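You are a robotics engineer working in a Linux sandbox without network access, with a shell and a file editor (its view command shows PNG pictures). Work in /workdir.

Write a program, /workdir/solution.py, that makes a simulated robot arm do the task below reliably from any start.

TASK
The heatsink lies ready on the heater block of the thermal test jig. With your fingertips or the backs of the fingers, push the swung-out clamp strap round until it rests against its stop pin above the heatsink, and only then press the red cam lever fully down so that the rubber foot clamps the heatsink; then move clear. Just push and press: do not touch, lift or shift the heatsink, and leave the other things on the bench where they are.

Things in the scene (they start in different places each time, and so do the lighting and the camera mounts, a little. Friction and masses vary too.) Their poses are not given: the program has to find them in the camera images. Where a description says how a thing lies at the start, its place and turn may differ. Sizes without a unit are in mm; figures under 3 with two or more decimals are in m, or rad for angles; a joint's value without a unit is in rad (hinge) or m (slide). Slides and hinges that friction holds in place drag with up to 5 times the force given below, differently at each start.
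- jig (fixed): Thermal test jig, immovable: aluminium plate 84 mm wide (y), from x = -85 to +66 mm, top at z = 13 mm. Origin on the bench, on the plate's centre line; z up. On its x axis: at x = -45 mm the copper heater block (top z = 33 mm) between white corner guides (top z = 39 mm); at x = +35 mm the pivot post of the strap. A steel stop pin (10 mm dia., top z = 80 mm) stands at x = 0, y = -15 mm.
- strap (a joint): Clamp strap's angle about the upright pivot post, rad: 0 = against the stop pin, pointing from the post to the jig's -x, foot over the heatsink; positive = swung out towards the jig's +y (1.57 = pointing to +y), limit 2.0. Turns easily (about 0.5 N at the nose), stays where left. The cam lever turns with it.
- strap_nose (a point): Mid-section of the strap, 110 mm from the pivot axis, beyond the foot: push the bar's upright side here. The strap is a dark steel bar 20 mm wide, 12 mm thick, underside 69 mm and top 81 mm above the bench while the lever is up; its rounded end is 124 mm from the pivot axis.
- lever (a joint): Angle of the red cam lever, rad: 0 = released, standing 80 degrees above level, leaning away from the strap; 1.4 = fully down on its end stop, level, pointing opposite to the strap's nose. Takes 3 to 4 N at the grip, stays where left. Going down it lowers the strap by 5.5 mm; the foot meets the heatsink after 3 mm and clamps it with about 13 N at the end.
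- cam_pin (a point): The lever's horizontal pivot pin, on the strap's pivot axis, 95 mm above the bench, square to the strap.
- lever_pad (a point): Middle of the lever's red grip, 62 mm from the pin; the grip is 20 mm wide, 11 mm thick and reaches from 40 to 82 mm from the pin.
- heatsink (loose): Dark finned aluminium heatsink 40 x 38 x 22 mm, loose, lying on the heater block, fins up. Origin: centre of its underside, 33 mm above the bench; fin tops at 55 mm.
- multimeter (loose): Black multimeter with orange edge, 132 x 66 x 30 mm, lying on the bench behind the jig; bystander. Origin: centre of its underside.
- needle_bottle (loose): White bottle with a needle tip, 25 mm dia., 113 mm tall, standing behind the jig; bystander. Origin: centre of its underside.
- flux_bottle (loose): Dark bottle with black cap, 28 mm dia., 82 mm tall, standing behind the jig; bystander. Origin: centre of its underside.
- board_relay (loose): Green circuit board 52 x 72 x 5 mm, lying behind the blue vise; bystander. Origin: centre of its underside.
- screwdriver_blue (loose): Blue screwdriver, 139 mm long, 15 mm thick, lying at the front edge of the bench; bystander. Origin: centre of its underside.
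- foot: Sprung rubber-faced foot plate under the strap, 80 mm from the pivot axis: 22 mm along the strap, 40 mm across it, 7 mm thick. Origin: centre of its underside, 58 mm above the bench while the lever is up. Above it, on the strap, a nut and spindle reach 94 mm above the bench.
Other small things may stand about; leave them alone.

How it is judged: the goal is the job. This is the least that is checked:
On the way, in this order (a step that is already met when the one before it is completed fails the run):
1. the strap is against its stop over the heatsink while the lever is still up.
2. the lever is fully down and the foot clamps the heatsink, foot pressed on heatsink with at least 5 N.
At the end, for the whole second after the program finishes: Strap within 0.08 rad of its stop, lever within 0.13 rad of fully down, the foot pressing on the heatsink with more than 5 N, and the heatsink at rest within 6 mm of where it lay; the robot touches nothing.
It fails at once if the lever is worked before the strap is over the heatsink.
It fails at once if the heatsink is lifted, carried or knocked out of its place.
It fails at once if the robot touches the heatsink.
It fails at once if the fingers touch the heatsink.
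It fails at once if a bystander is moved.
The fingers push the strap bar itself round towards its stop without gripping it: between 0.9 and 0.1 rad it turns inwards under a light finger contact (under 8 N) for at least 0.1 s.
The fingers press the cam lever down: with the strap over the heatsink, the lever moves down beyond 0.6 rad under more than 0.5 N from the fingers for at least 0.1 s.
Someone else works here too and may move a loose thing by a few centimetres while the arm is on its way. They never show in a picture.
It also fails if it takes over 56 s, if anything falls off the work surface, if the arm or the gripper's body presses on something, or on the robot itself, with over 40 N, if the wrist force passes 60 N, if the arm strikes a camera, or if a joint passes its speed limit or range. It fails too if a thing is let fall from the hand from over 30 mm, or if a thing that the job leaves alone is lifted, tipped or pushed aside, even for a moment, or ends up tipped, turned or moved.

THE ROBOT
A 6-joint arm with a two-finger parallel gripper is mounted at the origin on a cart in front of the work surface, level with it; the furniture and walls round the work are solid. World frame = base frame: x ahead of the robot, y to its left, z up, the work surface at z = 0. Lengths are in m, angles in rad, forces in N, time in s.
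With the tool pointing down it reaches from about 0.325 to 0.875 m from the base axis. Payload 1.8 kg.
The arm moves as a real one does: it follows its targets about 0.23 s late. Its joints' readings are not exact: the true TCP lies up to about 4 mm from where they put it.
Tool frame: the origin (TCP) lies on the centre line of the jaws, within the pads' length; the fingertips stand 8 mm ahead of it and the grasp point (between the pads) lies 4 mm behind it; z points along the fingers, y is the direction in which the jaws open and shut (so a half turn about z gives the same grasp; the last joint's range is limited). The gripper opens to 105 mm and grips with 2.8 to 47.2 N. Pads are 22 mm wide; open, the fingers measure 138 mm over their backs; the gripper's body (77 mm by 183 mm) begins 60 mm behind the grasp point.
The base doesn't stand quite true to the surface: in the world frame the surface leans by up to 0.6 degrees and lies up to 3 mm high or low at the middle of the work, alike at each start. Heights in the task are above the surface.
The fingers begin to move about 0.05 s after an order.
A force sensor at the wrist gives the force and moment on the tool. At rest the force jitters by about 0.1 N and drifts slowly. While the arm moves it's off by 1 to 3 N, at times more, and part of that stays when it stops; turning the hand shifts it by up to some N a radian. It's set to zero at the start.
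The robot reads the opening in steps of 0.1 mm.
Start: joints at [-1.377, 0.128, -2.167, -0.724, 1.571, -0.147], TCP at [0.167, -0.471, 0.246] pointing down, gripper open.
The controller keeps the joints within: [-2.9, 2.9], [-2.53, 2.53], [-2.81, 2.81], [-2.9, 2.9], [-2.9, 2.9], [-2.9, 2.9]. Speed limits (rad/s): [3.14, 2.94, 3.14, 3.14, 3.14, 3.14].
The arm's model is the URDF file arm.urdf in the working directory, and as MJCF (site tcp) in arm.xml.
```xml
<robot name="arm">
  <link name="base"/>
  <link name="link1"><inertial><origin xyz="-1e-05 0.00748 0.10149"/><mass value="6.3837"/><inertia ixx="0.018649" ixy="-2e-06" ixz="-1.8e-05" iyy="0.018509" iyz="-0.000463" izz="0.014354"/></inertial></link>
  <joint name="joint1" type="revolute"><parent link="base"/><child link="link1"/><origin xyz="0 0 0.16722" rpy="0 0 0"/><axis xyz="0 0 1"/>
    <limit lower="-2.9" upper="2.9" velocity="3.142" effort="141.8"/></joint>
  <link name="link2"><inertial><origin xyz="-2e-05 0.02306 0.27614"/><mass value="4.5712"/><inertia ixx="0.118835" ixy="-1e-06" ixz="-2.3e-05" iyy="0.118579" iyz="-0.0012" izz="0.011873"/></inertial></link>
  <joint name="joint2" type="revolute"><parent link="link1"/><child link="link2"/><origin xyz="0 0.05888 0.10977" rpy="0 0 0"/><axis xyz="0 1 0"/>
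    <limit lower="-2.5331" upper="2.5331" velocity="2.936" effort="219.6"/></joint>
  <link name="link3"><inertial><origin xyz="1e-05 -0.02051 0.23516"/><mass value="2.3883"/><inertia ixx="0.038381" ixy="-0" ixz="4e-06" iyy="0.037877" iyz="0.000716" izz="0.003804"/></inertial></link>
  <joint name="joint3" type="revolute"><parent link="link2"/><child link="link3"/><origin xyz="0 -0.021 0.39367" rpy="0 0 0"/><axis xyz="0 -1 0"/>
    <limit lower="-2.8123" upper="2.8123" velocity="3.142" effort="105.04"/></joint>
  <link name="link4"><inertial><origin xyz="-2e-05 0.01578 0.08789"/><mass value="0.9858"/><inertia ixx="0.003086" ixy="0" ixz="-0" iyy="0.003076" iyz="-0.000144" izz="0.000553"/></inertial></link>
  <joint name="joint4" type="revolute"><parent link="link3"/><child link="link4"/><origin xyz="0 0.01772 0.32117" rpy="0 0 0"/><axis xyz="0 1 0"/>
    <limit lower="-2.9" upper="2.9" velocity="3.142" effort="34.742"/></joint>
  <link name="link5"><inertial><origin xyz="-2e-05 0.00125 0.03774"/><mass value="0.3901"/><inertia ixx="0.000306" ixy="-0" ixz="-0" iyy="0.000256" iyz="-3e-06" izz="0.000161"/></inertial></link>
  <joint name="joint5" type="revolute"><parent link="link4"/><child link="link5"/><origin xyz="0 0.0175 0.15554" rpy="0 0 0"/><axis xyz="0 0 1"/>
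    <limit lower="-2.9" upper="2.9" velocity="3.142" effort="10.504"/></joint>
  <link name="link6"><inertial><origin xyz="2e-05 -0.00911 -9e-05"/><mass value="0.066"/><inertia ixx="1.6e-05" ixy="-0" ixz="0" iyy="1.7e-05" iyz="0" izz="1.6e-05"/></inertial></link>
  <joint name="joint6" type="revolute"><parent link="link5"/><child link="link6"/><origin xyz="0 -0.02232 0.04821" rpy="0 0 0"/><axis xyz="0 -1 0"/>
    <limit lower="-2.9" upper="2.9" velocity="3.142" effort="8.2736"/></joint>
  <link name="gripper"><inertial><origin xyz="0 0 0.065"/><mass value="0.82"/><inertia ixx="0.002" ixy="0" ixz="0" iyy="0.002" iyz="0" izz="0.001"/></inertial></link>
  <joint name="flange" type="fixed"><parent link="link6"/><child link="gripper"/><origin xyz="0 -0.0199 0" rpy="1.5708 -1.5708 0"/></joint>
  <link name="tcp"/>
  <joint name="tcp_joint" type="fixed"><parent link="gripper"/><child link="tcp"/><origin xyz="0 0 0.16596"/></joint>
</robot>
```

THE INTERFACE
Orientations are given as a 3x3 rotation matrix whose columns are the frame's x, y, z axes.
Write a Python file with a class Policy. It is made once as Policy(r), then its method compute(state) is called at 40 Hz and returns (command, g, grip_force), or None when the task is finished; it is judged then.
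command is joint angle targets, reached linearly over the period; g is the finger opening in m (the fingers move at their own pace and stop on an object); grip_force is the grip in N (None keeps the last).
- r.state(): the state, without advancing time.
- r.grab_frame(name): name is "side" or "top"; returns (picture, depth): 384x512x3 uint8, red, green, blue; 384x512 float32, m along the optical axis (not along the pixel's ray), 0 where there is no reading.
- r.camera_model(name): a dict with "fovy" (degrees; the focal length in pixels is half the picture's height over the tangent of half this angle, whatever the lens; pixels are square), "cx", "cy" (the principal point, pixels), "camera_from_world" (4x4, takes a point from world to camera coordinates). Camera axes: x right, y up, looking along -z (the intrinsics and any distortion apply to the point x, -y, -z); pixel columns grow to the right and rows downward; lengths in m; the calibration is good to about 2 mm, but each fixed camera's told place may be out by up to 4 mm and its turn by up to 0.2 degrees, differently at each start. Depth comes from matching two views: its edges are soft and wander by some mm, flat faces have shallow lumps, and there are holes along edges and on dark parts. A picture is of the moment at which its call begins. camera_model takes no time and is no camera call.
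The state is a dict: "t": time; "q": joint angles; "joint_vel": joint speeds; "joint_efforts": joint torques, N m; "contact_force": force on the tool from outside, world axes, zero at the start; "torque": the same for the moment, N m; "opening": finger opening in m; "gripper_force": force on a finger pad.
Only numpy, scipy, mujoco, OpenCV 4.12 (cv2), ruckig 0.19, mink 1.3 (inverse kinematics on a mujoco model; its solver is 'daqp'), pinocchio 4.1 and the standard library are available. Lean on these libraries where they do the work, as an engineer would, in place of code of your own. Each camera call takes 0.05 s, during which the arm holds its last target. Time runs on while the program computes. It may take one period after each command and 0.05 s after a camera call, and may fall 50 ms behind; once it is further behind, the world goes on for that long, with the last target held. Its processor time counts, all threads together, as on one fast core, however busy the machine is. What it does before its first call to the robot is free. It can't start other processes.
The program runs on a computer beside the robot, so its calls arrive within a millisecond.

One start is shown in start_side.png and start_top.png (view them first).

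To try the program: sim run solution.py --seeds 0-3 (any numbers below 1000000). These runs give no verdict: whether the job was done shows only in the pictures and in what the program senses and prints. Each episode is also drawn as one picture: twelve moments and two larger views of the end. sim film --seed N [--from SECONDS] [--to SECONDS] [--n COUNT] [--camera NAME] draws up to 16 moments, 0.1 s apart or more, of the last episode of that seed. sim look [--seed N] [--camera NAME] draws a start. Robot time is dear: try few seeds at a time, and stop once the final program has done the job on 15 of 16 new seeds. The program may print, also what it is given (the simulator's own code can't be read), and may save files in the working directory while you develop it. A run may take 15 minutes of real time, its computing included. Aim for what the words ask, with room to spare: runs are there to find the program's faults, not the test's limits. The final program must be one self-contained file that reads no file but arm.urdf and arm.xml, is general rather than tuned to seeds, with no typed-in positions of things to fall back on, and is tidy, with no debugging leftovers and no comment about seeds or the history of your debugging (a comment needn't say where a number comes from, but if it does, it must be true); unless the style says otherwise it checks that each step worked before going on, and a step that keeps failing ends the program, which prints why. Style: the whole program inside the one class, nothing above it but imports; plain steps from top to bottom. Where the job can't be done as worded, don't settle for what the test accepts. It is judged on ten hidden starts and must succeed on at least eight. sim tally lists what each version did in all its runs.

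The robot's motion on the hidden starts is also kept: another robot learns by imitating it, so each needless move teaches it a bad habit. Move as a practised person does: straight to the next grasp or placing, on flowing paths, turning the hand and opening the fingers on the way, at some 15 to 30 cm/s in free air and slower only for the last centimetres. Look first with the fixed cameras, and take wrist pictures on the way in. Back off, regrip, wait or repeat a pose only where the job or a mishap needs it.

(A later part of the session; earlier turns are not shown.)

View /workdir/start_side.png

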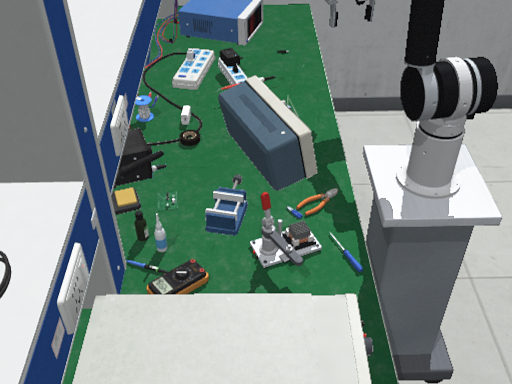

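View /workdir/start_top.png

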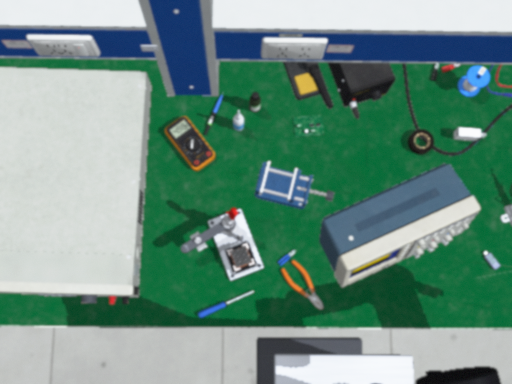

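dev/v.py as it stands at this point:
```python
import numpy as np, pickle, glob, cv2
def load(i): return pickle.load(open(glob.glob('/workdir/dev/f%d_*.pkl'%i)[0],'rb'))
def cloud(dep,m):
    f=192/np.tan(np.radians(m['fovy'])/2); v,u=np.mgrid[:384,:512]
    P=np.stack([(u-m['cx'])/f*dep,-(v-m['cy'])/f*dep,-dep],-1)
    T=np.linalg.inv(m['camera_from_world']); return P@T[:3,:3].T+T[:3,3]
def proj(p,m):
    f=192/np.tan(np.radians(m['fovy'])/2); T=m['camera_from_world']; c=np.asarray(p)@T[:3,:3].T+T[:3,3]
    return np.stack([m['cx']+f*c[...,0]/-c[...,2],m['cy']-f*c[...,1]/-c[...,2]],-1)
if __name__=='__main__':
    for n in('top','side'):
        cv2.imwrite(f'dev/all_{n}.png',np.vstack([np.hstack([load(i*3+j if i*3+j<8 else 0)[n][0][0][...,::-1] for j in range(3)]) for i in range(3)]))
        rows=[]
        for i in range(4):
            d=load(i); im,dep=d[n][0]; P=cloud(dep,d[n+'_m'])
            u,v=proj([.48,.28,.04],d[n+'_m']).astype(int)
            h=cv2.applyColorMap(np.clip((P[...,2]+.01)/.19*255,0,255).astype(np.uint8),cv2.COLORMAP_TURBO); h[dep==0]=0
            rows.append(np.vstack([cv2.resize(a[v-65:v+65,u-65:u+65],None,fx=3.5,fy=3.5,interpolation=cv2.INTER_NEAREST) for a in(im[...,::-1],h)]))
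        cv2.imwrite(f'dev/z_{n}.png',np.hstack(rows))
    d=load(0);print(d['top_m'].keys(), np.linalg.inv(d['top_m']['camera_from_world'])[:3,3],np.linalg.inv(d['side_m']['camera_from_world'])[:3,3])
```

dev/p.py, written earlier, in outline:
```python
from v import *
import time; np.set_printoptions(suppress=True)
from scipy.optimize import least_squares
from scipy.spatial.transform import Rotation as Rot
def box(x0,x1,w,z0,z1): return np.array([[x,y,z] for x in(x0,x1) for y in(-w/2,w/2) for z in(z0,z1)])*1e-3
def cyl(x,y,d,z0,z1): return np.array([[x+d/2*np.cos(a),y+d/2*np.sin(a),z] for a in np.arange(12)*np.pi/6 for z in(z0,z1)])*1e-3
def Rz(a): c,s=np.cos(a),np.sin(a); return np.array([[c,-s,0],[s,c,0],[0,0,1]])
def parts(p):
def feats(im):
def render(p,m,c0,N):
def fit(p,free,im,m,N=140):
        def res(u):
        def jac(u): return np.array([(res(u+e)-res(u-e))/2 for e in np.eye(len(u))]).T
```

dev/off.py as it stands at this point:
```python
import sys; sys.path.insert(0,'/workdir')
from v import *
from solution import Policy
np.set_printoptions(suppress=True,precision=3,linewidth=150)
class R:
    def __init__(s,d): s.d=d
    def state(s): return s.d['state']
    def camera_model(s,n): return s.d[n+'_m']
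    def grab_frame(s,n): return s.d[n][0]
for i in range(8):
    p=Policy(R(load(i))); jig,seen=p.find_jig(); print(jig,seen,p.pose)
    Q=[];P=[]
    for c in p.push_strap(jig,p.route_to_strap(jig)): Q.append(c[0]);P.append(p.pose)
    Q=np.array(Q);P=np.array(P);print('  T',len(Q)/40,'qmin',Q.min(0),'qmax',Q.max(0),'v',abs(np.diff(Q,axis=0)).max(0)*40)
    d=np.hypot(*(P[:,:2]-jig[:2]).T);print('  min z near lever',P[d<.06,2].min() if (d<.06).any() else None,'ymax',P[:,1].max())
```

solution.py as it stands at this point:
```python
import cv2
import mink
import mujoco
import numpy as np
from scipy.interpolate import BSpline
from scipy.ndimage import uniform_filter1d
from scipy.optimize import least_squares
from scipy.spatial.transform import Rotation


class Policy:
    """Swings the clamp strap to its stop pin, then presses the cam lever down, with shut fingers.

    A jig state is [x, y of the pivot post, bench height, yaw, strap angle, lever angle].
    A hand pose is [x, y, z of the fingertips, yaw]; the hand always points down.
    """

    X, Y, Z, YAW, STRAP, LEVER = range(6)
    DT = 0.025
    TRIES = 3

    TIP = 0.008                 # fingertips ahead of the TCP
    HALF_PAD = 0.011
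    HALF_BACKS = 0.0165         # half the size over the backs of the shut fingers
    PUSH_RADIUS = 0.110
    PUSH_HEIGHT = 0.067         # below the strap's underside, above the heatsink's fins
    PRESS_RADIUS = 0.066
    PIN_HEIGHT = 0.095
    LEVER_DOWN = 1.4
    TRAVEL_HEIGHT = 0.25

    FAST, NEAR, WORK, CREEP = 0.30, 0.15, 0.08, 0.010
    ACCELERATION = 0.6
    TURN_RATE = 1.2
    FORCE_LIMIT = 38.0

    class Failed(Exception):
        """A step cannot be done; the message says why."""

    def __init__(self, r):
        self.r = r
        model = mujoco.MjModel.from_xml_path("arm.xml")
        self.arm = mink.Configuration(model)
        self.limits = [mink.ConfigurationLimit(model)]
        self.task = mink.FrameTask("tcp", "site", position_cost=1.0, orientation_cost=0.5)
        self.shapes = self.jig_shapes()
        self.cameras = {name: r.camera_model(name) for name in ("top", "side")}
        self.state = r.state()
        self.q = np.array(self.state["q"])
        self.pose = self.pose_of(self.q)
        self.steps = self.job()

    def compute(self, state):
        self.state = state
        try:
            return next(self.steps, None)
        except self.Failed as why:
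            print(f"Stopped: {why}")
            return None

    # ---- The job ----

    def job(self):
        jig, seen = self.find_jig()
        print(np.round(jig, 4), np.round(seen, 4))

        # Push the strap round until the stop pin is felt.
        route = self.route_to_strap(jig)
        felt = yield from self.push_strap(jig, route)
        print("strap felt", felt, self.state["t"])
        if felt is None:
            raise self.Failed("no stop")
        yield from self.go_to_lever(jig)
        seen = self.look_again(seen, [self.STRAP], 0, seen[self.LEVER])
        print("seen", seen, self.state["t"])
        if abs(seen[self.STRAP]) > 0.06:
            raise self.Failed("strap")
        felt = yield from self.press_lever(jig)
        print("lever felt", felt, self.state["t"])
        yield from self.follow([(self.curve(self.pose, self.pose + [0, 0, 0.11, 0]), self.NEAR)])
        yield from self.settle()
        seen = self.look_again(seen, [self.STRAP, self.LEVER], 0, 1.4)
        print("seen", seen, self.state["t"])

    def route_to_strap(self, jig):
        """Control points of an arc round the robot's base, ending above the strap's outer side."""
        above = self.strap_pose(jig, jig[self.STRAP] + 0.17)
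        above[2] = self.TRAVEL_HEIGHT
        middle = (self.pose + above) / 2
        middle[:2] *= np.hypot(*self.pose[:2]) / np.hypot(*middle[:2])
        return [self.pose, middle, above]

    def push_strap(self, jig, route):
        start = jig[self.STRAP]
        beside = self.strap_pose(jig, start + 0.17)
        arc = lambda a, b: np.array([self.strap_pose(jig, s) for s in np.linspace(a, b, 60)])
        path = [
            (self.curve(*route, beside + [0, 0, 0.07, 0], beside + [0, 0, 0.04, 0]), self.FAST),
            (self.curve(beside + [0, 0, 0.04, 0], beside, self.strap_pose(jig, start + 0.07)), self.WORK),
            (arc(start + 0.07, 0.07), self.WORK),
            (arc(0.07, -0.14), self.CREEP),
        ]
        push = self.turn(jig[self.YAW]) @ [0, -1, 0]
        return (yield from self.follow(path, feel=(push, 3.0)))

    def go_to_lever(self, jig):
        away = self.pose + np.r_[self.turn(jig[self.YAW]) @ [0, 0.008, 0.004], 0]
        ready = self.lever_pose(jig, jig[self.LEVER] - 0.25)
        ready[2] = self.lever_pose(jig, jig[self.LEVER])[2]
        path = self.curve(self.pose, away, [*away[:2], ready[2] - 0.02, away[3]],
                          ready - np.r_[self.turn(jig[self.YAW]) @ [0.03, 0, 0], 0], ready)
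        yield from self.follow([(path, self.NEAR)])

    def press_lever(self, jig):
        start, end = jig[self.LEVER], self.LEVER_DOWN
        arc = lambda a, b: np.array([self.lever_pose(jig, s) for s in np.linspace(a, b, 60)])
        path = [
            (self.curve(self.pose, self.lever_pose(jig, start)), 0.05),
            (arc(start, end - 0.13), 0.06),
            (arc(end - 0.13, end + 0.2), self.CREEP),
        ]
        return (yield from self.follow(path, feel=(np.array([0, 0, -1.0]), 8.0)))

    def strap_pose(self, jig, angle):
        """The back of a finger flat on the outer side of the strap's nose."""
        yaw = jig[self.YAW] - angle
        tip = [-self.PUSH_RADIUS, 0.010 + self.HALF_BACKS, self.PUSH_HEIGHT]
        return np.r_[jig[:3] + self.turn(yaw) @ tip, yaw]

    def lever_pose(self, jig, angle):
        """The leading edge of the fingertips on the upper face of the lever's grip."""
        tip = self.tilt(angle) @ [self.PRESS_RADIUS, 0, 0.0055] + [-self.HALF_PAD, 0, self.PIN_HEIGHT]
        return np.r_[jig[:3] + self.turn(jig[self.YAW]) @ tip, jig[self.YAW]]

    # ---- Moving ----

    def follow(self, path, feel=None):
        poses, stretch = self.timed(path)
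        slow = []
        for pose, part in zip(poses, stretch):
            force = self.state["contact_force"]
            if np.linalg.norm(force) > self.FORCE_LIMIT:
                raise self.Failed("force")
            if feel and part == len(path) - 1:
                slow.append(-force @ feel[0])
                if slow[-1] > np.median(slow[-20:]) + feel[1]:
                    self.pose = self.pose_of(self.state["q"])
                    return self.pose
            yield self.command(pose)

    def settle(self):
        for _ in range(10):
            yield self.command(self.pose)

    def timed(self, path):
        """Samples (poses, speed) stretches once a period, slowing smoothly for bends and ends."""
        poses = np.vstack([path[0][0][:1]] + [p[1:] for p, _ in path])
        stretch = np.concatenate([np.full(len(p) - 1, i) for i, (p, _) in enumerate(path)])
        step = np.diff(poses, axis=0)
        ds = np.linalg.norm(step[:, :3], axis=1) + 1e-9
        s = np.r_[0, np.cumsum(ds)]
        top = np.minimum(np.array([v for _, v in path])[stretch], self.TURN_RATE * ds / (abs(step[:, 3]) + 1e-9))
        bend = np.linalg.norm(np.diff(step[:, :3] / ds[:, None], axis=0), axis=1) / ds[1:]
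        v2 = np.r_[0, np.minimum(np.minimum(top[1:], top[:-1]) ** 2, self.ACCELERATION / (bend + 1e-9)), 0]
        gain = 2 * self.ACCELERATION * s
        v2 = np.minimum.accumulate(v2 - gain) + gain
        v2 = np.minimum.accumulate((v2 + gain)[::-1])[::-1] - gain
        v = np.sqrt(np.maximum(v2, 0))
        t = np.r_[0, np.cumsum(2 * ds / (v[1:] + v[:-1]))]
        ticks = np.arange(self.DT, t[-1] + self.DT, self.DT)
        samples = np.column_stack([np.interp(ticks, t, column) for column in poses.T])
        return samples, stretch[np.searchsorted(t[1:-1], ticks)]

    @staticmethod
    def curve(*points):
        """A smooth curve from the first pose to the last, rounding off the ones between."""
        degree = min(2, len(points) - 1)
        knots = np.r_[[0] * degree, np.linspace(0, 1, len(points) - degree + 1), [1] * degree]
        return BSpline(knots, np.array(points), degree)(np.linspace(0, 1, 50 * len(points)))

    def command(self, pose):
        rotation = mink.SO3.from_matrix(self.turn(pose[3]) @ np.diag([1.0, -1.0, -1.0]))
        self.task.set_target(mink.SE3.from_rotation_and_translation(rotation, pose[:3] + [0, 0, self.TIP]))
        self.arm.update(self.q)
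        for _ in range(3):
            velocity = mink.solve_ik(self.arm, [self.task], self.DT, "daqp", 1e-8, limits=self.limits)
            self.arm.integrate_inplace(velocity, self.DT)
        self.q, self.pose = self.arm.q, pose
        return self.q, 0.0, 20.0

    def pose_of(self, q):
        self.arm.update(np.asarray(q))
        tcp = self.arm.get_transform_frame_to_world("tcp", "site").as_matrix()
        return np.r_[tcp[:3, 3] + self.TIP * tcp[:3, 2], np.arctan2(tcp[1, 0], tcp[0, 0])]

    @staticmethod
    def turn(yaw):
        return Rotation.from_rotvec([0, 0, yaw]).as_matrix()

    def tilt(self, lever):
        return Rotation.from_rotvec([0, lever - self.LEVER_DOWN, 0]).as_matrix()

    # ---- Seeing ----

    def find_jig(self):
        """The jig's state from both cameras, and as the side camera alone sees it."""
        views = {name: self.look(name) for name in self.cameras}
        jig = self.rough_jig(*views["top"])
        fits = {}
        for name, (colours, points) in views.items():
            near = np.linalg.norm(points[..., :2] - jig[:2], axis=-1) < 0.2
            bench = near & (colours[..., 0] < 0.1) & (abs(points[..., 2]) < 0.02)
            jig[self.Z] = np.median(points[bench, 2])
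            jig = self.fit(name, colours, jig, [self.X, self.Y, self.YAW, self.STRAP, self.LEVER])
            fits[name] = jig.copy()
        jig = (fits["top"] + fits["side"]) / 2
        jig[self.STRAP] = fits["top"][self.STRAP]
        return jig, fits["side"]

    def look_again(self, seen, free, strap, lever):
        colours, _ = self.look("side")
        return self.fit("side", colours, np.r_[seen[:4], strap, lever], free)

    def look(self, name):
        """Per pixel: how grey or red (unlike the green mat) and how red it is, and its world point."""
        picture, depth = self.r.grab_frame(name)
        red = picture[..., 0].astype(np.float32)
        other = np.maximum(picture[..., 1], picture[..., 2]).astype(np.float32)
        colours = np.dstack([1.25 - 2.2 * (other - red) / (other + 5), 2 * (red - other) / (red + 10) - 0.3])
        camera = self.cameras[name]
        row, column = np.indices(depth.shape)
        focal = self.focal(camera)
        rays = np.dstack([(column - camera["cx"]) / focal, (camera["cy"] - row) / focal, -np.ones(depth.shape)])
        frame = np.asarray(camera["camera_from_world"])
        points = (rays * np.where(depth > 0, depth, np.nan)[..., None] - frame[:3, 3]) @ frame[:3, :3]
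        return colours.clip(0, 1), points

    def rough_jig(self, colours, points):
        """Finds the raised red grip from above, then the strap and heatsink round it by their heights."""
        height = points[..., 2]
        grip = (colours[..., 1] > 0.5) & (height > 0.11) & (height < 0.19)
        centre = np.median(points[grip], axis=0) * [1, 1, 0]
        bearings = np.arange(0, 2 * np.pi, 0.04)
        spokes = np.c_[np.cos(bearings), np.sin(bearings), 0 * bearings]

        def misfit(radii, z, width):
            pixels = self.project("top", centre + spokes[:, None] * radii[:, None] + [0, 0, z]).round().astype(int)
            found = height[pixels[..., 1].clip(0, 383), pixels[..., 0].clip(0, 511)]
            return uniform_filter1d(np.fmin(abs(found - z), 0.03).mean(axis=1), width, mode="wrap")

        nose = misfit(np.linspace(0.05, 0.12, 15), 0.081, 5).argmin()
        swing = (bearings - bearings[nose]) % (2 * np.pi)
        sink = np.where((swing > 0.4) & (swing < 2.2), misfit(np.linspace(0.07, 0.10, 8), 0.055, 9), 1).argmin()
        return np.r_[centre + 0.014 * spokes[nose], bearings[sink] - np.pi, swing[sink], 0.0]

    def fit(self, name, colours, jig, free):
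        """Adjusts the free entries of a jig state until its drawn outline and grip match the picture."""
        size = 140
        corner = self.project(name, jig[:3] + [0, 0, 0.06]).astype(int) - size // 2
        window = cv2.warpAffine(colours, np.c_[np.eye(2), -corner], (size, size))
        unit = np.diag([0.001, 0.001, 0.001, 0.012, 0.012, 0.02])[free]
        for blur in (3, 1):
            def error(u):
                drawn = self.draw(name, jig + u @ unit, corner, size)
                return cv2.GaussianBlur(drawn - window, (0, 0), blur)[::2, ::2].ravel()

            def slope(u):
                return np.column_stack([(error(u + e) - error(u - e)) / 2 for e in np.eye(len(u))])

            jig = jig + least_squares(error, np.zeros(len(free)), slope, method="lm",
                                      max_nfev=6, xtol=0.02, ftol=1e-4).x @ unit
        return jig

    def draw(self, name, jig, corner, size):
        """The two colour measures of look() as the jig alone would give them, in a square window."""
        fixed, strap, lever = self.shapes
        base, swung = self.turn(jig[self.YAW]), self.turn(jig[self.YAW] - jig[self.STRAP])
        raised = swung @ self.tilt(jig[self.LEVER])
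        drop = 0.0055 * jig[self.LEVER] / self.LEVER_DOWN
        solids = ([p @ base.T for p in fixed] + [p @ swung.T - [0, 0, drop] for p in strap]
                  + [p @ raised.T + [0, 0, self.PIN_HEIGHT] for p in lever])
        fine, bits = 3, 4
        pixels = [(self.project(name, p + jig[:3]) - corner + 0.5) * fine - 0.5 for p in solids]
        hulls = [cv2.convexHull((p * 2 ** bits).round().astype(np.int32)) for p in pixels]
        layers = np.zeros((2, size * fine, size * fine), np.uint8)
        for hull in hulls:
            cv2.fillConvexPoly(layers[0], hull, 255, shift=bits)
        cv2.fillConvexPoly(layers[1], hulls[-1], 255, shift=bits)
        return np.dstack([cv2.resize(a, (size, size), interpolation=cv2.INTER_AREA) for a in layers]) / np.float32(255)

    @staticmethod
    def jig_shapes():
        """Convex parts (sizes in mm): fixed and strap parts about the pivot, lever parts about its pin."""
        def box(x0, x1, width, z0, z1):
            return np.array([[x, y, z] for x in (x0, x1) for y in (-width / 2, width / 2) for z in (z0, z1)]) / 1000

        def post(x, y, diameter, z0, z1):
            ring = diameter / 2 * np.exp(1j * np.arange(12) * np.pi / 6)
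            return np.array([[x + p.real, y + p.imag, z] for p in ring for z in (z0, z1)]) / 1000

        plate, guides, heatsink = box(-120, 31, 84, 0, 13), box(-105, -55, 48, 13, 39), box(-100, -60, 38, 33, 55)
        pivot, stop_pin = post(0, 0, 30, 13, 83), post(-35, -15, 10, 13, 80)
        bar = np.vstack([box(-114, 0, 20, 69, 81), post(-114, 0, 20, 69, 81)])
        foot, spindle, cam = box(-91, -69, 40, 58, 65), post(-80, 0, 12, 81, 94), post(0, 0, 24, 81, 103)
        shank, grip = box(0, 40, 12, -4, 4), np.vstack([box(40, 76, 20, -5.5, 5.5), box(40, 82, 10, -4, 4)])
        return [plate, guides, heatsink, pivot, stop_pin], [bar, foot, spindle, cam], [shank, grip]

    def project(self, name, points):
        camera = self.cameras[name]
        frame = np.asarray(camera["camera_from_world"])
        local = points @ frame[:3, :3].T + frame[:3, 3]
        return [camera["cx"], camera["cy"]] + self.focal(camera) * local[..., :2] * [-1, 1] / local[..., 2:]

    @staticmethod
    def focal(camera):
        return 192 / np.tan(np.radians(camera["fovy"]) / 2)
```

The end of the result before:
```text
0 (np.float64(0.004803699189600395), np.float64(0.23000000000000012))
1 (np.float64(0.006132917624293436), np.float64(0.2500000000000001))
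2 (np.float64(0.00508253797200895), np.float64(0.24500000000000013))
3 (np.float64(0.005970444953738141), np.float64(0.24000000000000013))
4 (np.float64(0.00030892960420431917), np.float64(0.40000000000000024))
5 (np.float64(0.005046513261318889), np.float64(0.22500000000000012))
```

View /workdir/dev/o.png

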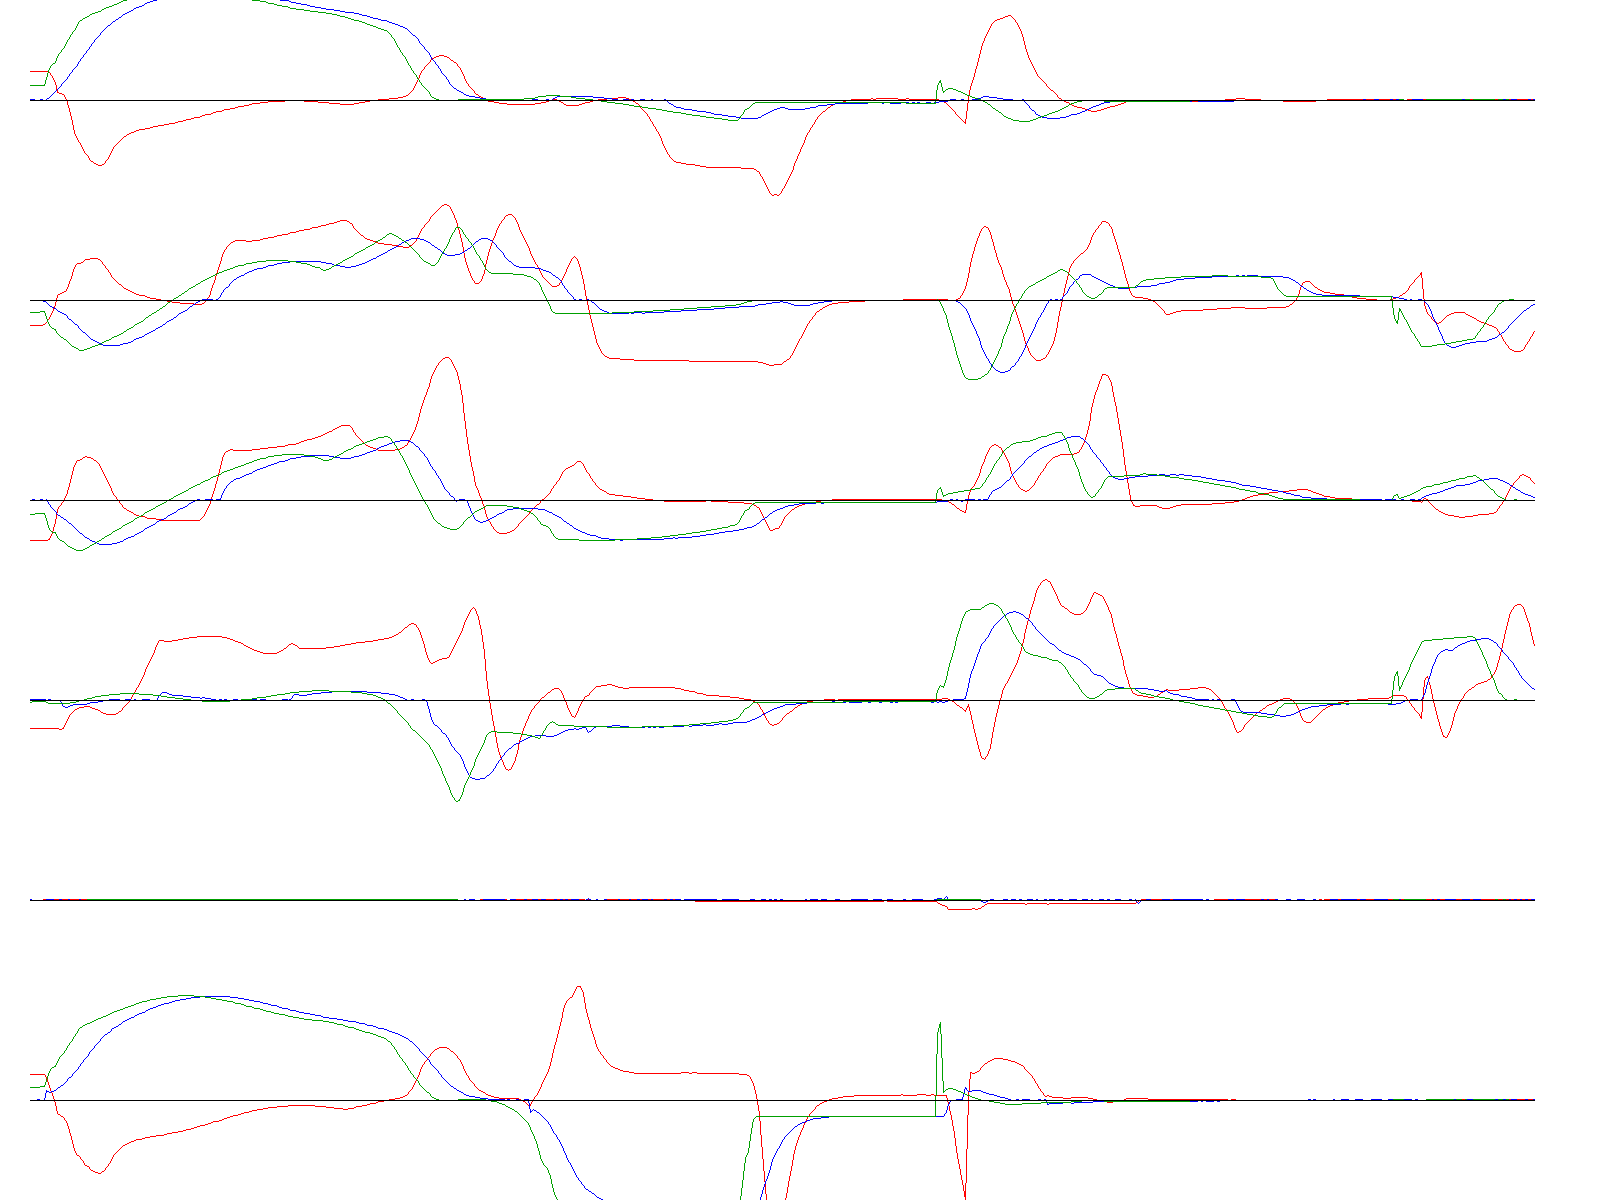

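```bash
cd /workdir; cat > dev/b.py <<'E'
from v import *
from p import feats
for i in range(8):
    d=load(i);im,dep=d['top'][0];m=d['top_m'];P=cloud(dep,m);o=[]
    for x in(.4,.45,.5,.55):
        ys=np.arange(.455,.51,.0005); uv=proj(np.c_[ys*0+x,ys,ys*0+.1],m).astype(np.float32)
        g=cv2.remap(im,uv[None,:,0],uv[None,:,1],1)[0,:,0].astype(float); z=cv2.remap(P[...,2].astype(np.float32),uv[None,:,0],uv[None,:,1],0)[0]
        o.append((round(ys[np.argmax(g>.8*g[-1])],4),round(ys[np.argmax((z>.06)&(z<.2))],4)))
    print([tuple(map(float,a)) for a in o])
E
python dev/b.py
```

```text
[(0.4745, 0.4705), (0.4735, 0.47), (0.4725, 0.4695), (0.471, 0.467)]
[(0.4785, 0.472), (0.478, 0.47), (0.4765, 0.4665), (0.4755, 0.4735)]
[(0.471, 0.462), (0.47, 0.4655), (0.4695, 0.4595), (0.468, 0.4625)]
[(0.476, 0.47), (0.475, 0.4655), (0.474, 0.4635), (0.473, 0.466)]
[(0.475, 0.463), (0.4735, 0.47), (0.4725, 0.47), (0.471, 0.466)]
[(0.474, 0.4705), (0.473, 0.469), (0.4715, 0.463), (0.4705, 0.466)]
[(0.4735, 0.4635), (0.4725, 0.4685), (0.4715, 0.467), (0.4705, 0.463)]
[(0.475, 0.472), (0.4745, 0.4685), (0.4735, 0.4675), (0.4725, 0.4705)]
```

```bash
cd /workdir; cat > dev/edit.py <<'E'
s=open('solution.py').read()
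a=s.index('    X, Y, Z, YAW'); b=s.index('    def timed(')
s=s[:a]+'''    X, Y, Z, YAW, STRAP, LEVER = range(6)
    DT = 0.025
    TRIES = 3

    TIP = 0.008                             # fingertips ahead of the TCP
    HALF_PAD = 0.011
    HALF_BACKS = 0.0165                     # half the size over the backs of the shut fingers
    PUSH_RADII = (0.110, 0.106, 0.102)      # where to push the strap, in order of preference
    PUSH_HEIGHT = 0.069                     # level with the strap's underside, above foot and fins
    STRAP_GAP = 0.17                        # rad outside the strap at which the fingers come down
    PRESS_RADIUS = 0.066
    LEVER_GAP = 0.25                        # rad short of the lever at which the press begins
    PIN_HEIGHT = 0.095
    LEVER_DOWN = 1.4
    TRAVEL_HEIGHT = 0.25

    FAST, NEAR, WORK, CREEP = 0.30, 0.18, 0.09, 0.012       # m/s
    ACCELERATION = 0.6
    TURN_RATE = 1.2

    class Failed(Exception):
        """A step cannot be done; the message says why."""

    def __init__(self, r):
        self.r = r
        model = mujoco.MjModel.from_xml_path("arm.xml")
        self.arm = mink.Configuration(model)
        self.limits = [mink.ConfigurationLimit(model)]
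        self.task = mink.FrameTask("tcp", "site", position_cost=1.0, orientation_cost=0.5)
        self.shapes = self.jig_shapes()
        self.cameras = {name: r.camera_model(name) for name in ("top", "side")}
        self.state = r.state()
        self.q = np.array(self.state["q"])
        self.pose = self.pose_of(self.q)
        self.push_radius = self.PUSH_RADII[0]
        self.half_turn = 0.0
        self.steps = self.run()

    def compute(self, state):
        self.state = state
        return next(self.steps, None)

    def run(self):
        try:
            yield from self.job()
        except self.Failed as why:
            print(f"Stopped: {why}")
            yield self.command(self.pose_of(self.state["q"]))

    # ---- The job ----

    def job(self):
        # Find the jig and decide how to hold the hand.
        jig, seen, scene = self.find_jig()
        self.choose_push(jig, scene)

        # Push the strap round until its stop is felt, and check it by eye on reaching the lever.
        route = self.route_round_base(jig)
        for _ in range(self.TRIES):
            felt = yield from self.push_strap(jig, route)
            yield from self.go_from_strap_to_lever(jig)
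            seen = self.look_again(seen, self.STRAP, np.arange(0, 2.0, 0.125))
            if felt and abs(seen[self.STRAP]) < 0.06:
                break
            jig[self.STRAP] = max(seen[self.STRAP], 0.15)
            route = [self.pose, self.above(self.beside_strap(jig), self.pose[2])]
        else:
            raise self.Failed("the strap does not come to rest against its stop pin")

        # Press the lever until its end stop is felt, lift clear, and check it by eye.
        route = [self.pose]
        for _ in range(self.TRIES):
            felt = yield from self.press_lever(jig, route)
            yield from self.lift_clear(jig)
            seen = self.look_again(seen, self.LEVER, np.arange(0, 1.5, 0.14))
            if abs(seen[self.STRAP]) > 0.08:
                raise self.Failed("the strap left its stop while the lever was pressed")
            if felt and seen[self.LEVER] > self.LEVER_DOWN - 0.1:
                break
            jig[self.LEVER] = min(seen[self.LEVER], self.LEVER_DOWN - 0.2)
            route = [self.pose, self.above(self.before_lever(jig), self.pose[2]), self.before_lever(jig)]
        else:
            raise self.Failed("the lever does not go down onto its end stop")
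        print(f"Clamped: strap seen at {seen[self.STRAP]:.3f} rad, lever at {seen[self.LEVER]:.3f} rad")

    def choose_push(self, jig, scene):
        """Keeps the fingers off tall things beside the strap's sweep, and the last joint in its range."""
        tall = scene[scene[..., 2] > 0.092][:, :2]
        reach = np.linalg.norm(tall - jig[:2], axis=1)
        tall = tall[(reach > 0.11) & (reach < 0.16)]
        sweep = jig[self.YAW] - np.linspace(0, jig[self.STRAP] + self.STRAP_GAP, 50)
        for self.push_radius in self.PUSH_RADII:
            corner = [-self.push_radius - self.HALF_PAD, 0.010 + 2 * self.HALF_BACKS, 0]
            track = np.array([(jig[:3] + self.turn(yaw) @ corner)[:2] for yaw in sweep])
            if cdist(track, tall).min(initial=1.0) > 0.010:
                break
        x, y, _, yaw = self.beside_strap(jig)
        last_joint = np.arctan2(y, x) - yaw
        if abs(last_joint) > 2.7:
            self.half_turn = np.copysign(np.pi, last_joint)

    def route_round_base(self, jig):
        """Guide points of an arc round the robot's base, ending above the strap's outer side."""
        end = self.above(self.beside_strap(jig), self.TRAVEL_HEIGHT)
        middle = (self.pose + end) / 2
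        middle[:2] *= np.hypot(*self.pose[:2]) / np.hypot(*middle[:2])
        return [self.pose, middle, end]

    def push_strap(self, jig, route):
        """Comes down outside the strap and sweeps it round. True if the stop was felt."""
        beside = self.beside_strap(jig)
        low = beside + [0, 0, 0.035, 0]
        start = jig[self.STRAP] + 0.07
        path = [
            (self.curve(*route, low + [0, 0, 0.02, 0], low), self.FAST),
            (self.curve(low, beside, self.strap_pose(jig, start)), self.WORK),
            (self.arc(self.strap_pose, jig, start, 0.08), self.WORK),
            (self.arc(self.strap_pose, jig, 0.08, -0.18), self.CREEP),
        ]
        return (yield from self.follow(path, push=self.turn(jig[self.YAW]) @ [0, -1, 0], rise=3.0))

    def go_from_strap_to_lever(self, jig):
        """Leaves the strap sideways, so as not to rub it, and arcs up to the lever."""
        along, outward, up = np.c_[self.turn(jig[self.YAW]).T, np.zeros(3)]
        ready = self.before_lever(jig)
        clear = self.pose + 0.014 * outward
        path = self.curve(self.pose, clear, clear + 0.03 * up, ready - 0.055 * along, ready)
        yield from self.follow([(path, self.NEAR)])

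    def press_lever(self, jig, route):
        """Takes the lever's grip down along its arc. True if the end stop was felt."""
        start, almost = jig[self.LEVER], self.LEVER_DOWN - 0.16
        path = [
            (self.curve(*route, self.lever_pose(jig, start)), self.WORK),
            (self.arc(self.lever_pose, jig, start, almost), self.WORK),
            (self.arc(self.lever_pose, jig, almost, self.LEVER_DOWN + 0.2), self.CREEP),
        ]
        return (yield from self.follow(path, push=np.array([0, 0, -1.0]), rise=6.0, limit=45.0))

    def lift_clear(self, jig):
        top = self.above(self.pose, jig[self.Z] + 0.21)
        yield from self.follow([(self.curve(self.pose, top), self.NEAR)], limit=60.0)

    # ---- Hand poses ----

    def strap_pose(self, jig, angle):
        """The back of a finger flat on the outer side of the strap's nose."""
        yaw = jig[self.YAW] - angle
        tip = [-self.push_radius, 0.010 + self.HALF_BACKS, self.PUSH_HEIGHT]
        return np.r_[jig[:3] + self.turn(yaw) @ tip, yaw + self.half_turn]

    def lever_pose(self, jig, angle):
        """The fingertips' leading edge on the grip, drifting sideways to hold the strap to its stop."""
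        drift = 0.003 * (angle / self.LEVER_DOWN - 0.5)
        tip = self.tilt(angle) @ [self.PRESS_RADIUS, 0, 0.0055] + [-self.HALF_PAD, drift, self.PIN_HEIGHT]
        return np.r_[jig[:3] + self.turn(jig[self.YAW]) @ tip, jig[self.YAW] + 0.02 + self.half_turn]

    def beside_strap(self, jig):
        return self.strap_pose(jig, jig[self.STRAP] + self.STRAP_GAP)

    def before_lever(self, jig):
        return self.lever_pose(jig, jig[self.LEVER] - self.LEVER_GAP)

    @staticmethod
    def above(pose, height):
        return np.r_[pose[:2], height, pose[3]]

    # ---- Moving ----

    def follow(self, path, push=None, rise=0.0, limit=30.0):
        """Runs a path of (poses, speed) stretches.

        Given a push direction, the last stretch ends as soon as the resistance that way rises by
        `rise` above its recent level; the result then is True. A force over `limit` ends the job.
        """
        resistance = []
        for pose, stretch in zip(*self.timed(path)):
            force = self.state["contact_force"]
            if push is not None:
                resistance.append(-force @ push)
                if stretch == len(path) - 1 and resistance[-1] > np.median(resistance[-20:]) + rise:
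                    self.pose = self.pose_of(self.state["q"], near=pose[3])
                    return True
            if np.linalg.norm(force) > limit:
                raise self.Failed(f"an unexpected force of {np.linalg.norm(force):.0f} N acts on the hand")
            yield self.command(pose)
        return False

'''+s[b:]
s=s.replace('''    def command(self, pose):''','''    @staticmethod
    def arc(pose_at, jig, start, end):
        return np.array([pose_at(jig, angle) for angle in np.linspace(start, end, 40)])

    def command(self, pose):''')
s=s.replace('''    def pose_of(self, q):
''','''    def pose_of(self, q, near=0.0):
        """The hand pose at these joint angles, its yaw within half a turn of `near`."""
''').replace('''        return np.r_[tcp[:3, 3] + self.TIP * tcp[:3, 2], np.arctan2(tcp[1, 0], tcp[0, 0])]''','''        yaw = np.unwrap([near, np.arctan2(tcp[1, 0], tcp[0, 0])])[1]
        return np.r_[tcp[:3, 3] + self.TIP * tcp[:3, 2], yaw]''')
a=s.index('    def find_jig('); b=s.index('    def look(self')
s=s[:a]+'''    def find_jig(self):
        """The jig's state from both cameras, the same from the side camera alone, and the top view's points."""
        for _ in range(self.TRIES):
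            views = {name: self.look(name) for name in self.cameras}
            jig = self.rough_jig(*views["top"])
            fits = {}
            for name, (colours, points) in views.items():
                near = np.linalg.norm(points[..., :2] - jig[:2], axis=-1) < 0.2
                bench = near & (colours[..., 0] < 0.1) & (abs(points[..., 2]) < 0.02)
                jig[self.Z] = np.median(points[bench, 2]) if bench.any() else 0.0
                jig = self.fit(name, colours, jig, [self.X, self.Y, self.YAW, self.STRAP, self.LEVER])
                fits[name] = jig.copy()
            if np.all(abs(fits["top"] - fits["side"]) < [0.02, 0.02, 0.025, 0.1, 0.2, 0.3]):
                break
        else:
            raise self.Failed("the two cameras do not agree on where the jig is")
        jig = (fits["top"] + fits["side"]) / 2
        jig[self.Z] /= 2            # the bench is known to lie near z = 0 about as well as it is seen
        jig[self.STRAP] = fits["top"][self.STRAP]
        return jig, fits["side"], views["top"][1] - [0, 0, fits["top"][self.Z]]

    def look_again(self, seen, joint, angles):
        """Measures strap and lever afresh from the side, trying all the given angles for one of them."""
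        colours, _ = self.look("side")
        corner, window = self.window("side", colours, seen)
        guesses = np.tile(seen, (len(angles), 1))
        guesses[:, joint] = angles
        best = min(guesses, key=lambda jig: np.square(self.draw("side", jig, corner) - window).sum())
        return self.fit("side", colours, best, [self.STRAP, self.LEVER], blurs=[1])

'''+s[b:]
a=s.index('    def rough_jig('); b=s.index('        fixed, strap, lever = self.shapes')
s=s[:a]+'''    def rough_jig(self, colours, points):
        """Of the red spots seen from above, takes the one with a strap and a heatsink round it."""
        height = points[..., 2]
        bearings = np.arange(0, 2 * np.pi, 0.04)
        spokes = np.c_[np.cos(bearings), np.sin(bearings), 0 * bearings]

        def misfit(centre, radii, z, width):
            """For each bearing, how far the heights along that spoke are from z."""
            pixels = self.project("top", centre + spokes[:, None] * radii[:, None] + [0, 0, z]).round().astype(int)
            found = height[pixels[..., 1].clip(0, height.shape[0] - 1), pixels[..., 0].clip(0, height.shape[1] - 1)]
            return uniform_filter1d(np.fmin(abs(found - z), 0.03).mean(axis=1), width, mode="wrap")

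        _, _, stats, spots = cv2.connectedComponentsWithStats((colours[..., 1] > 0.5).astype(np.uint8))
        candidates = []
        for spot in spots[1:][stats[1:, cv2.CC_STAT_AREA] >= 15]:
            eye, ray = self.rays("top", *spot)
            grip = (eye + ray * (0.16 - eye[2]) / ray[2]) * [1, 1, 0]
            strap = misfit(grip, np.linspace(0.05, 0.12, 15), 0.081, 5)
            pivot = grip + 0.018 * spokes[strap.argmin()]
            swing = (bearings - bearings[strap.argmin()]) % (2 * np.pi)
            sink = np.where((swing > 0.4) & (swing < 2.2), misfit(pivot, np.linspace(0.065, 0.095, 8), 0.055, 9), 1)
            jig = np.r_[pivot, bearings[sink.argmin()] - np.pi, swing[sink.argmin()], 0.1]
            candidates.append((strap.min() + sink.min(), jig))
        if not candidates:
            raise self.Failed("no red lever is in sight")
        return min(candidates, key=lambda candidate: candidate[0])[1]

    def fit(self, name, colours, jig, free, blurs=(3, 1)):
        """Adjusts the free entries of a jig state until its drawn outline and grip match the picture."""
        corner, window = self.window(name, colours, jig)
        unit = np.diag([0.001, 0.001, 0.001, 0.012, 0.012, 0.02])[free]
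        for blur in blurs:
            def error(u):
                return cv2.GaussianBlur(self.draw(name, jig + u @ unit, corner) - window, (0, 0), blur)[::2, ::2].ravel()

            def slope(u):
                return np.column_stack([(error(u + e) - error(u - e)) / 2 for e in np.eye(len(u))])

            jig = jig + least_squares(error, np.zeros(len(free)), slope, method="lm",
                                      max_nfev=8, xtol=0.02, ftol=1e-4).x @ unit
        return jig

    def window(self, name, colours, jig):
        """A square cut-out round the jig: its top left pixel and its contents."""
        corner = self.project(name, jig[:3] + [0, 0, 0.06]).astype(int) - self.WINDOW // 2
        return corner, cv2.warpAffine(colours, np.c_[np.eye(2), -corner], (self.WINDOW, self.WINDOW))

    def draw(self, name, jig, corner):
        """The two colour measures of look() as the jig alone would give them in the window."""
        size = self.WINDOW
'''+s[b:]
a=s.index('        camera = self.cameras[name]\n        row, column'); b=s.index('        return colours.clip')
s=s[:a]+'''        eye, rays = self.rays(name, *np.indices(depth.shape)[::-1])
        points = eye + rays * np.where(depth > 0, depth, np.nan)[..., None]
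'''+s[b:]
s=s.replace('''    @staticmethod
    def focal''','''    def rays(self, name, column, row):
        """The camera's place, and the world direction through each pixel per metre of depth."""
        camera = self.cameras[name]
        frame, focal = np.linalg.inv(camera["camera_from_world"]), self.focal(camera)
        local = np.stack([(column - camera["cx"]) / focal, (camera["cy"] - row) / focal, -np.ones_like(row)], axis=-1)
        return frame[:3, 3], local @ frame[:3, :3].T

    @staticmethod
    def focal''')
s=s.replace("    TRIES = 3\n","    TRIES = 3\n    WINDOW = 140                            # pixels round the jig in which it is fitted\n")
s=s.replace("from scipy.spatial.transform","from scipy.spatial.distance import cdist\nfrom scipy.spatial.transform")
open('solution.py','w').write(s)
E
python dev/edit.py
cat > dev/off.py <<'E'
import sys,time; sys.path.insert(0,'/workdir')
from v import *
from solution import Policy
np.set_printoptions(suppress=True,precision=3,linewidth=150)
class R:
    def __init__(s,d): s.d=d
    def state(s): return s.d['state']
    def camera_model(s,n): return s.d[n+'_m']
    def grab_frame(s,n): return s.d[n][0]
for i in range(8):
    p=Policy(R(load(i))); t=time.time(); jig,seen,sc=p.find_jig(); p.choose_push(jig,sc); t1=time.time()
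    s2=p.look_again(np.r_[seen[:4],0,seen[5]],4,np.arange(0,2,.125)); t2=time.time()
    s3=p.look_again(np.r_[seen[:5],1.4],5,np.arange(0,1.5,.14))
    print(jig,seen[4:],s2[4:],s3[4:],p.push_radius,p.half_turn,round(t1-t,3),round(t2-t1,3))
# clearance of hand to lever over a wide range of jig poses
rng=np.random.default_rng(0); worst=[]
for k in range(40):
    p=Policy(R(load(0))); yaw=rng.uniform(-.5,1.2)
    jig=np.array([rng.uniform(.42,.5)+.035*np.cos(yaw),rng.uniform(.23,.33)+.035*np.sin(yaw),0,yaw,rng.uniform(.95,1.9),rng.uniform(0,.3)])
    p.choose_push(jig,sc); Q=[];P=[]
    for c in p.push_strap(jig,p.route_round_base(jig)): Q.append(c[0]);P.append(p.pose)
    Q=np.array(Q);P=np.array(P)
    S=p.turn(yaw-jig[4]); lev=np.array([jig[:3]+S@p.tilt(jig[5])@[r,0,0]+[0,0,.095] for r in np.linspace(0,.082,9)])
    dm=1
    for a in P:
        l=(lev-a[:3])@p.turn(a[3])
        for c,h in(([0,0,.036],[.011,.0165,.036]),([0,0,.122],[.0385,.0915,.05])):
            dm=min(dm,np.linalg.norm(np.maximum(abs(l-c)-h,0),axis=1).min()-.01)
    worst.append([dm,P[P[:,1]<.15,2].min(),abs(Q[:,5]).max(),abs(np.diff(Q,axis=0)).max()*40,p.push_radius,p.half_turn])
print(np.min(worst,0),np.max(worst,0)); print(np.array(worst)[:,4])
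E
python dev/off.py
```

```text
Traceback (most recent call last):
  File "/workdir/dev/off.py", line 11, in <module>
    p=Policy(R(load(i))); t=time.time(); jig,seen,sc=p.find_jig(); p.choose_push(jig,sc); t1=time.time()
                                                     ~~~~~~~~~~^^
  File "/workdir/solution.py", line 279, in find_jig
    raise self.Failed("the two cameras do not agree on where the jig is")
solution.Policy.Failed: the two cameras do not agree on where the jig is
```

```bash
cd /workdir; cat > dev/dbg.py <<'E'
exec(open('/workdir/dev/off.py').read().split('for i in range(8)')[0])
import solution,re
src=open('/workdir/solution.py').read().replace("            candidates.append((","            print('   ',spot,strap.min(),sink.min(),jig)\n            candidates.append((")
ns={};exec(src,ns)
for i in range(8):
    p=ns['Policy'](R(load(i))); v=p.look('top'); j=p.rough_jig(*v); print(j,p.fit('top',v[0],j,[0,1,3,4,5]))
E
python dev/dbg.py
```

```text
    [459.538  69.481] 0.02493101822852305 0.030000000000000002 [ 0.791 -0.203  0.    -1.182  0.44   0.1  ]
    [510.227  78.182] 0.02821006930390756 0.029933603330969488 [ 0.787 -0.328  0.    -2.302  0.64   0.1  ]
    [211.556 141.593] 0.026971606697446186 0.01817891285355039 [0.605 0.324 0.    2.178 2.16  0.1  ]
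    [205.5 155. ] 0.022639769908883146 0.01567927839697071 [ 0.577  0.346  0.    -0.022  0.48   0.1  ]
    [227.179 196.095] 0.01163859488533754 0.009782939854484347 [ 0.502  0.308  0.    -0.302  1.2    0.1  ]
    [313.269 278.28 ] 0.02466241896291917 0.025211996805197943 [0.328 0.092 0.    2.618 1.12  0.1  ]
    [302.118 288.215] 0.027571693838448753 0.027546366769376517 [0.312 0.115 0.    2.138 0.4   0.1  ]
    [120.189 305.676] 0.010948220031949035 0.029471748717154536 [ 0.276  0.525  0.    -1.342  0.44   0.1  ]
[ 0.502  0.308  0.    -0.302  1.2    0.1  ] [ 0.503  0.312  0.    -0.261  1.264  0.205]
    [446.509  52.208] 0.024598505201520175 0.030000000000000002 [ 0.786 -0.198  0.    -1.182  0.44   0.1  ]
    [505.348  69.043] 0.026789096982619727 0.029622580755561005 [ 0.761 -0.336  0.    -2.382  0.44   0.1  ]
    [197.036 137.679] 0.02757634737354035 0.02917187382726098 [0.584 0.331 0.    0.538 0.44  0.1  ]
    [187.621 149.586] 0.022602349945018155 0.02837970298661975 [0.559 0.348 0.    0.658 0.4   0.1  ]
    [211.464 186.   ] 0.010197408279228614 0.015302046156729162 [0.484 0.316 0.    0.378 1.24  0.1  ]
    [304.471 266.108] 0.024186971239841818 0.024986946528688724 [0.322 0.094 0.    2.618 1.12  0.1  ]
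    [293.151 275.472] 0.027436435522909648 0.02643950775452273 [0.307 0.118 0.    2.098 0.4   0.1  ]
    [111.951 297.293] 0.01084855094417295 0.023263747472374623 [ 0.285  0.505  0.    -1.382  2.003  0.1  ]
[0.484 0.316 0.    0.378 1.24  0.1  ] [0.487 0.317 0.    0.367 1.247 0.121]
    [452.412  58.706] 0.025827232742538064 0.02003707376355007 [ 0.792 -0.244  0.     2.058  0.4    0.1  ]
    [221.607 147.357] 0.026312658836584034 0.029997373885160765 [0.578 0.297 0.    0.058 0.44  0.1  ]
    [215.  160.5] 0.01848137393583272 0.025938359981735232 [0.549 0.31  0.    0.098 0.44  0.1  ]
    [205.691 189.298] 0.007921066810311276 0.008166655220194366 [0.486 0.333 0.    0.698 1.16  0.1  ]
    [310.987 269.494] 0.02419357960230804 0.024712484999003595 [0.327 0.085 0.    2.498 0.96  0.1  ]
    [299.741 279.025] 0.02757887036519164 0.02643239795473282 [0.31  0.109 0.    2.138 0.44  0.1  ]
    [121.143 299.857] 0.015009620793473035 0.024121983031596104 [ 0.287  0.498  0.    -1.382  2.003  0.1  ]
[0.486 0.333 0.    0.698 1.16  0.1  ] [0.487 0.334 0.    0.653 1.081 0.145]
    [446.321  56.982] 0.02550988820378085 0.029999999999999995 [ 0.792 -0.205  0.    -1.142  0.44   0.1  ]
    [504.15  72.45] 0.02756956506911513 0.02868569071721579 [ 0.767 -0.343  0.    -2.422  0.44   0.1  ]
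    [204.767 140.267] 0.030000000000000016 0.02111101607504921 [ 0.633  0.324  0.    -2.182  0.96   0.1  ]
    [194.179 150.321] 0.026716343942190985 0.030000000000000002 [0.575 0.345 0.    0.578 0.44  0.1  ]
    [246.803 206.246] 0.007133839064962469 0.013961537656551636 [0.466 0.253 0.    0.178 1.8   0.1  ]
    [309.327 267.923] 0.024347266142739094 0.024182356716708944 [0.328 0.089 0.    2.618 1.04  0.1  ]
    [298.    277.139] 0.02775743381158065 0.026187824539466123 [0.312 0.114 0.    2.138 0.4   0.1  ]
    [120.056 300.528] 0.013887642692188163 0.025252365991052027 [ 0.289  0.502  0.    -1.502  1.923  0.1  ]
[0.466 0.253 0.    0.178 1.8   0.1  ] [0.465 0.247 0.    0.059 1.637 0.023]
    [445.02   68.286] 0.024547581443053603 0.03000000000000001 [ 0.782 -0.203  0.    -1.182  0.44   0.1  ]
    [505.278  84.5  ] 0.026834876978741557 0.029991059140956122 [ 0.756 -0.342  0.    -2.302  0.44   0.1  ]
    [196.633 156.367] 0.020381242206836434 0.02885882063358962 [0.581 0.333 0.    0.298 0.44  0.1  ]
    [186.533 167.533] 0.019483437272863644 0.027406021976862042 [0.557 0.351 0.    0.498 0.44  0.1  ]
    [198.356 194.795] 0.009950429529111958 0.009860419612041366 [0.5   0.339 0.    1.058 1.72  0.1  ]
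    [113.077 316.256] 0.010924006547769883 0.020763365248756258 [ 0.284  0.501  0.    -1.382  2.003  0.1  ]
[0.5   0.339 0.    1.058 1.72  0.1  ] [0.506 0.335 0.    0.968 1.567 0.021]
    [445.75  66.75] 0.023558891066883234 0.022442860001232672 [ 0.787 -0.241  0.     2.138  0.4    0.1  ]
    [507.235  83.471] 0.024021736109866416 0.02740405201593793 [ 0.758 -0.35   0.    -2.262  0.44   0.1  ]
    [201.897 144.517] 0.029147916750692476 0.02999999999999999 [0.595 0.326 0.    0.618 0.44  0.1  ]
    [192.679 155.679] 0.02441070101088472 0.02835666151828439 [0.57  0.346 0.    0.618 0.4   0.1  ]
    [218.421 198.039] 0.005538744195866792 0.004628378230857253 [ 0.485  0.31   0.    -0.142  1.04   0.1  ]
    [118.632 304.289] 0.016120148707125404 0.03000000000000001 [ 0.271  0.523  0.    -1.302  0.44   0.1  ]
[ 0.485  0.31   0.    -0.142  1.04   0.1  ] [ 0.486  0.312  0.    -0.11   1.09   0.167]
    [451.824  64.765] 0.025955130335630607 0.01619963281199187 [ 0.794 -0.245  0.     2.098  0.4    0.1  ]
    [209.421 143.105] 0.02565121042817945 0.02978866154870574 [0.581 0.311 0.    0.458 0.44  0.1  ]
    [197.842 152.158] 0.021755654967277334 0.02763649539368886 [0.56  0.333 0.    0.618 0.44  0.1  ]
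    [214.671 188.101] 0.0074228562213545625 0.011431062639003363 [0.483 0.307 0.    0.538 1.16  0.1  ]
    [113.083 292.944] 0.0139648376096173 0.026320920580809863 [ 0.286  0.499  0.    -1.302  2.083  0.1  ]
[0.483 0.307 0.    0.538 1.16  0.1  ] [0.484 0.308 0.    0.571 1.201 0.15 ]
    [440.596  55.596] 0.02625972720490106 0.030000000000000002 [ 0.791 -0.201  0.    -1.102  0.44   0.1  ]
    [506.741  73.148] 0.026664414708276785 0.029207082197098 [ 0.765 -0.354  0.    -2.182  0.44   0.1  ]
    [188.871 138.871] 0.02795875660711894 0.028134558101097686 [0.591 0.329 0.    0.818 0.44  0.1  ]
    [178.033 149.4  ] 0.02572165002626286 0.028099851479059697 [0.57  0.349 0.    1.058 0.48  0.1  ]
    [218.446 186.511] 0.007684209558868277 0.013926889587446253 [0.491 0.286 0.    0.458 1.24  0.1  ]
    [298.217 267.667] 0.026497980712828446 0.02419571420683051 [0.33  0.092 0.    2.618 1.04  0.1  ]
    [286.9   277.438] 0.02778021552695158 0.02999999999999999 [0.322 0.121 0.    2.738 0.44  0.1  ]
    [105.    300.316] 0.013332466100012411 0.02277314225628484 [ 0.282  0.52   0.    -1.502  0.84   0.1  ]
[0.491 0.286 0.    0.458 1.24  0.1  ] [0.492 0.287 0.    0.357 1.125 0.144]
```

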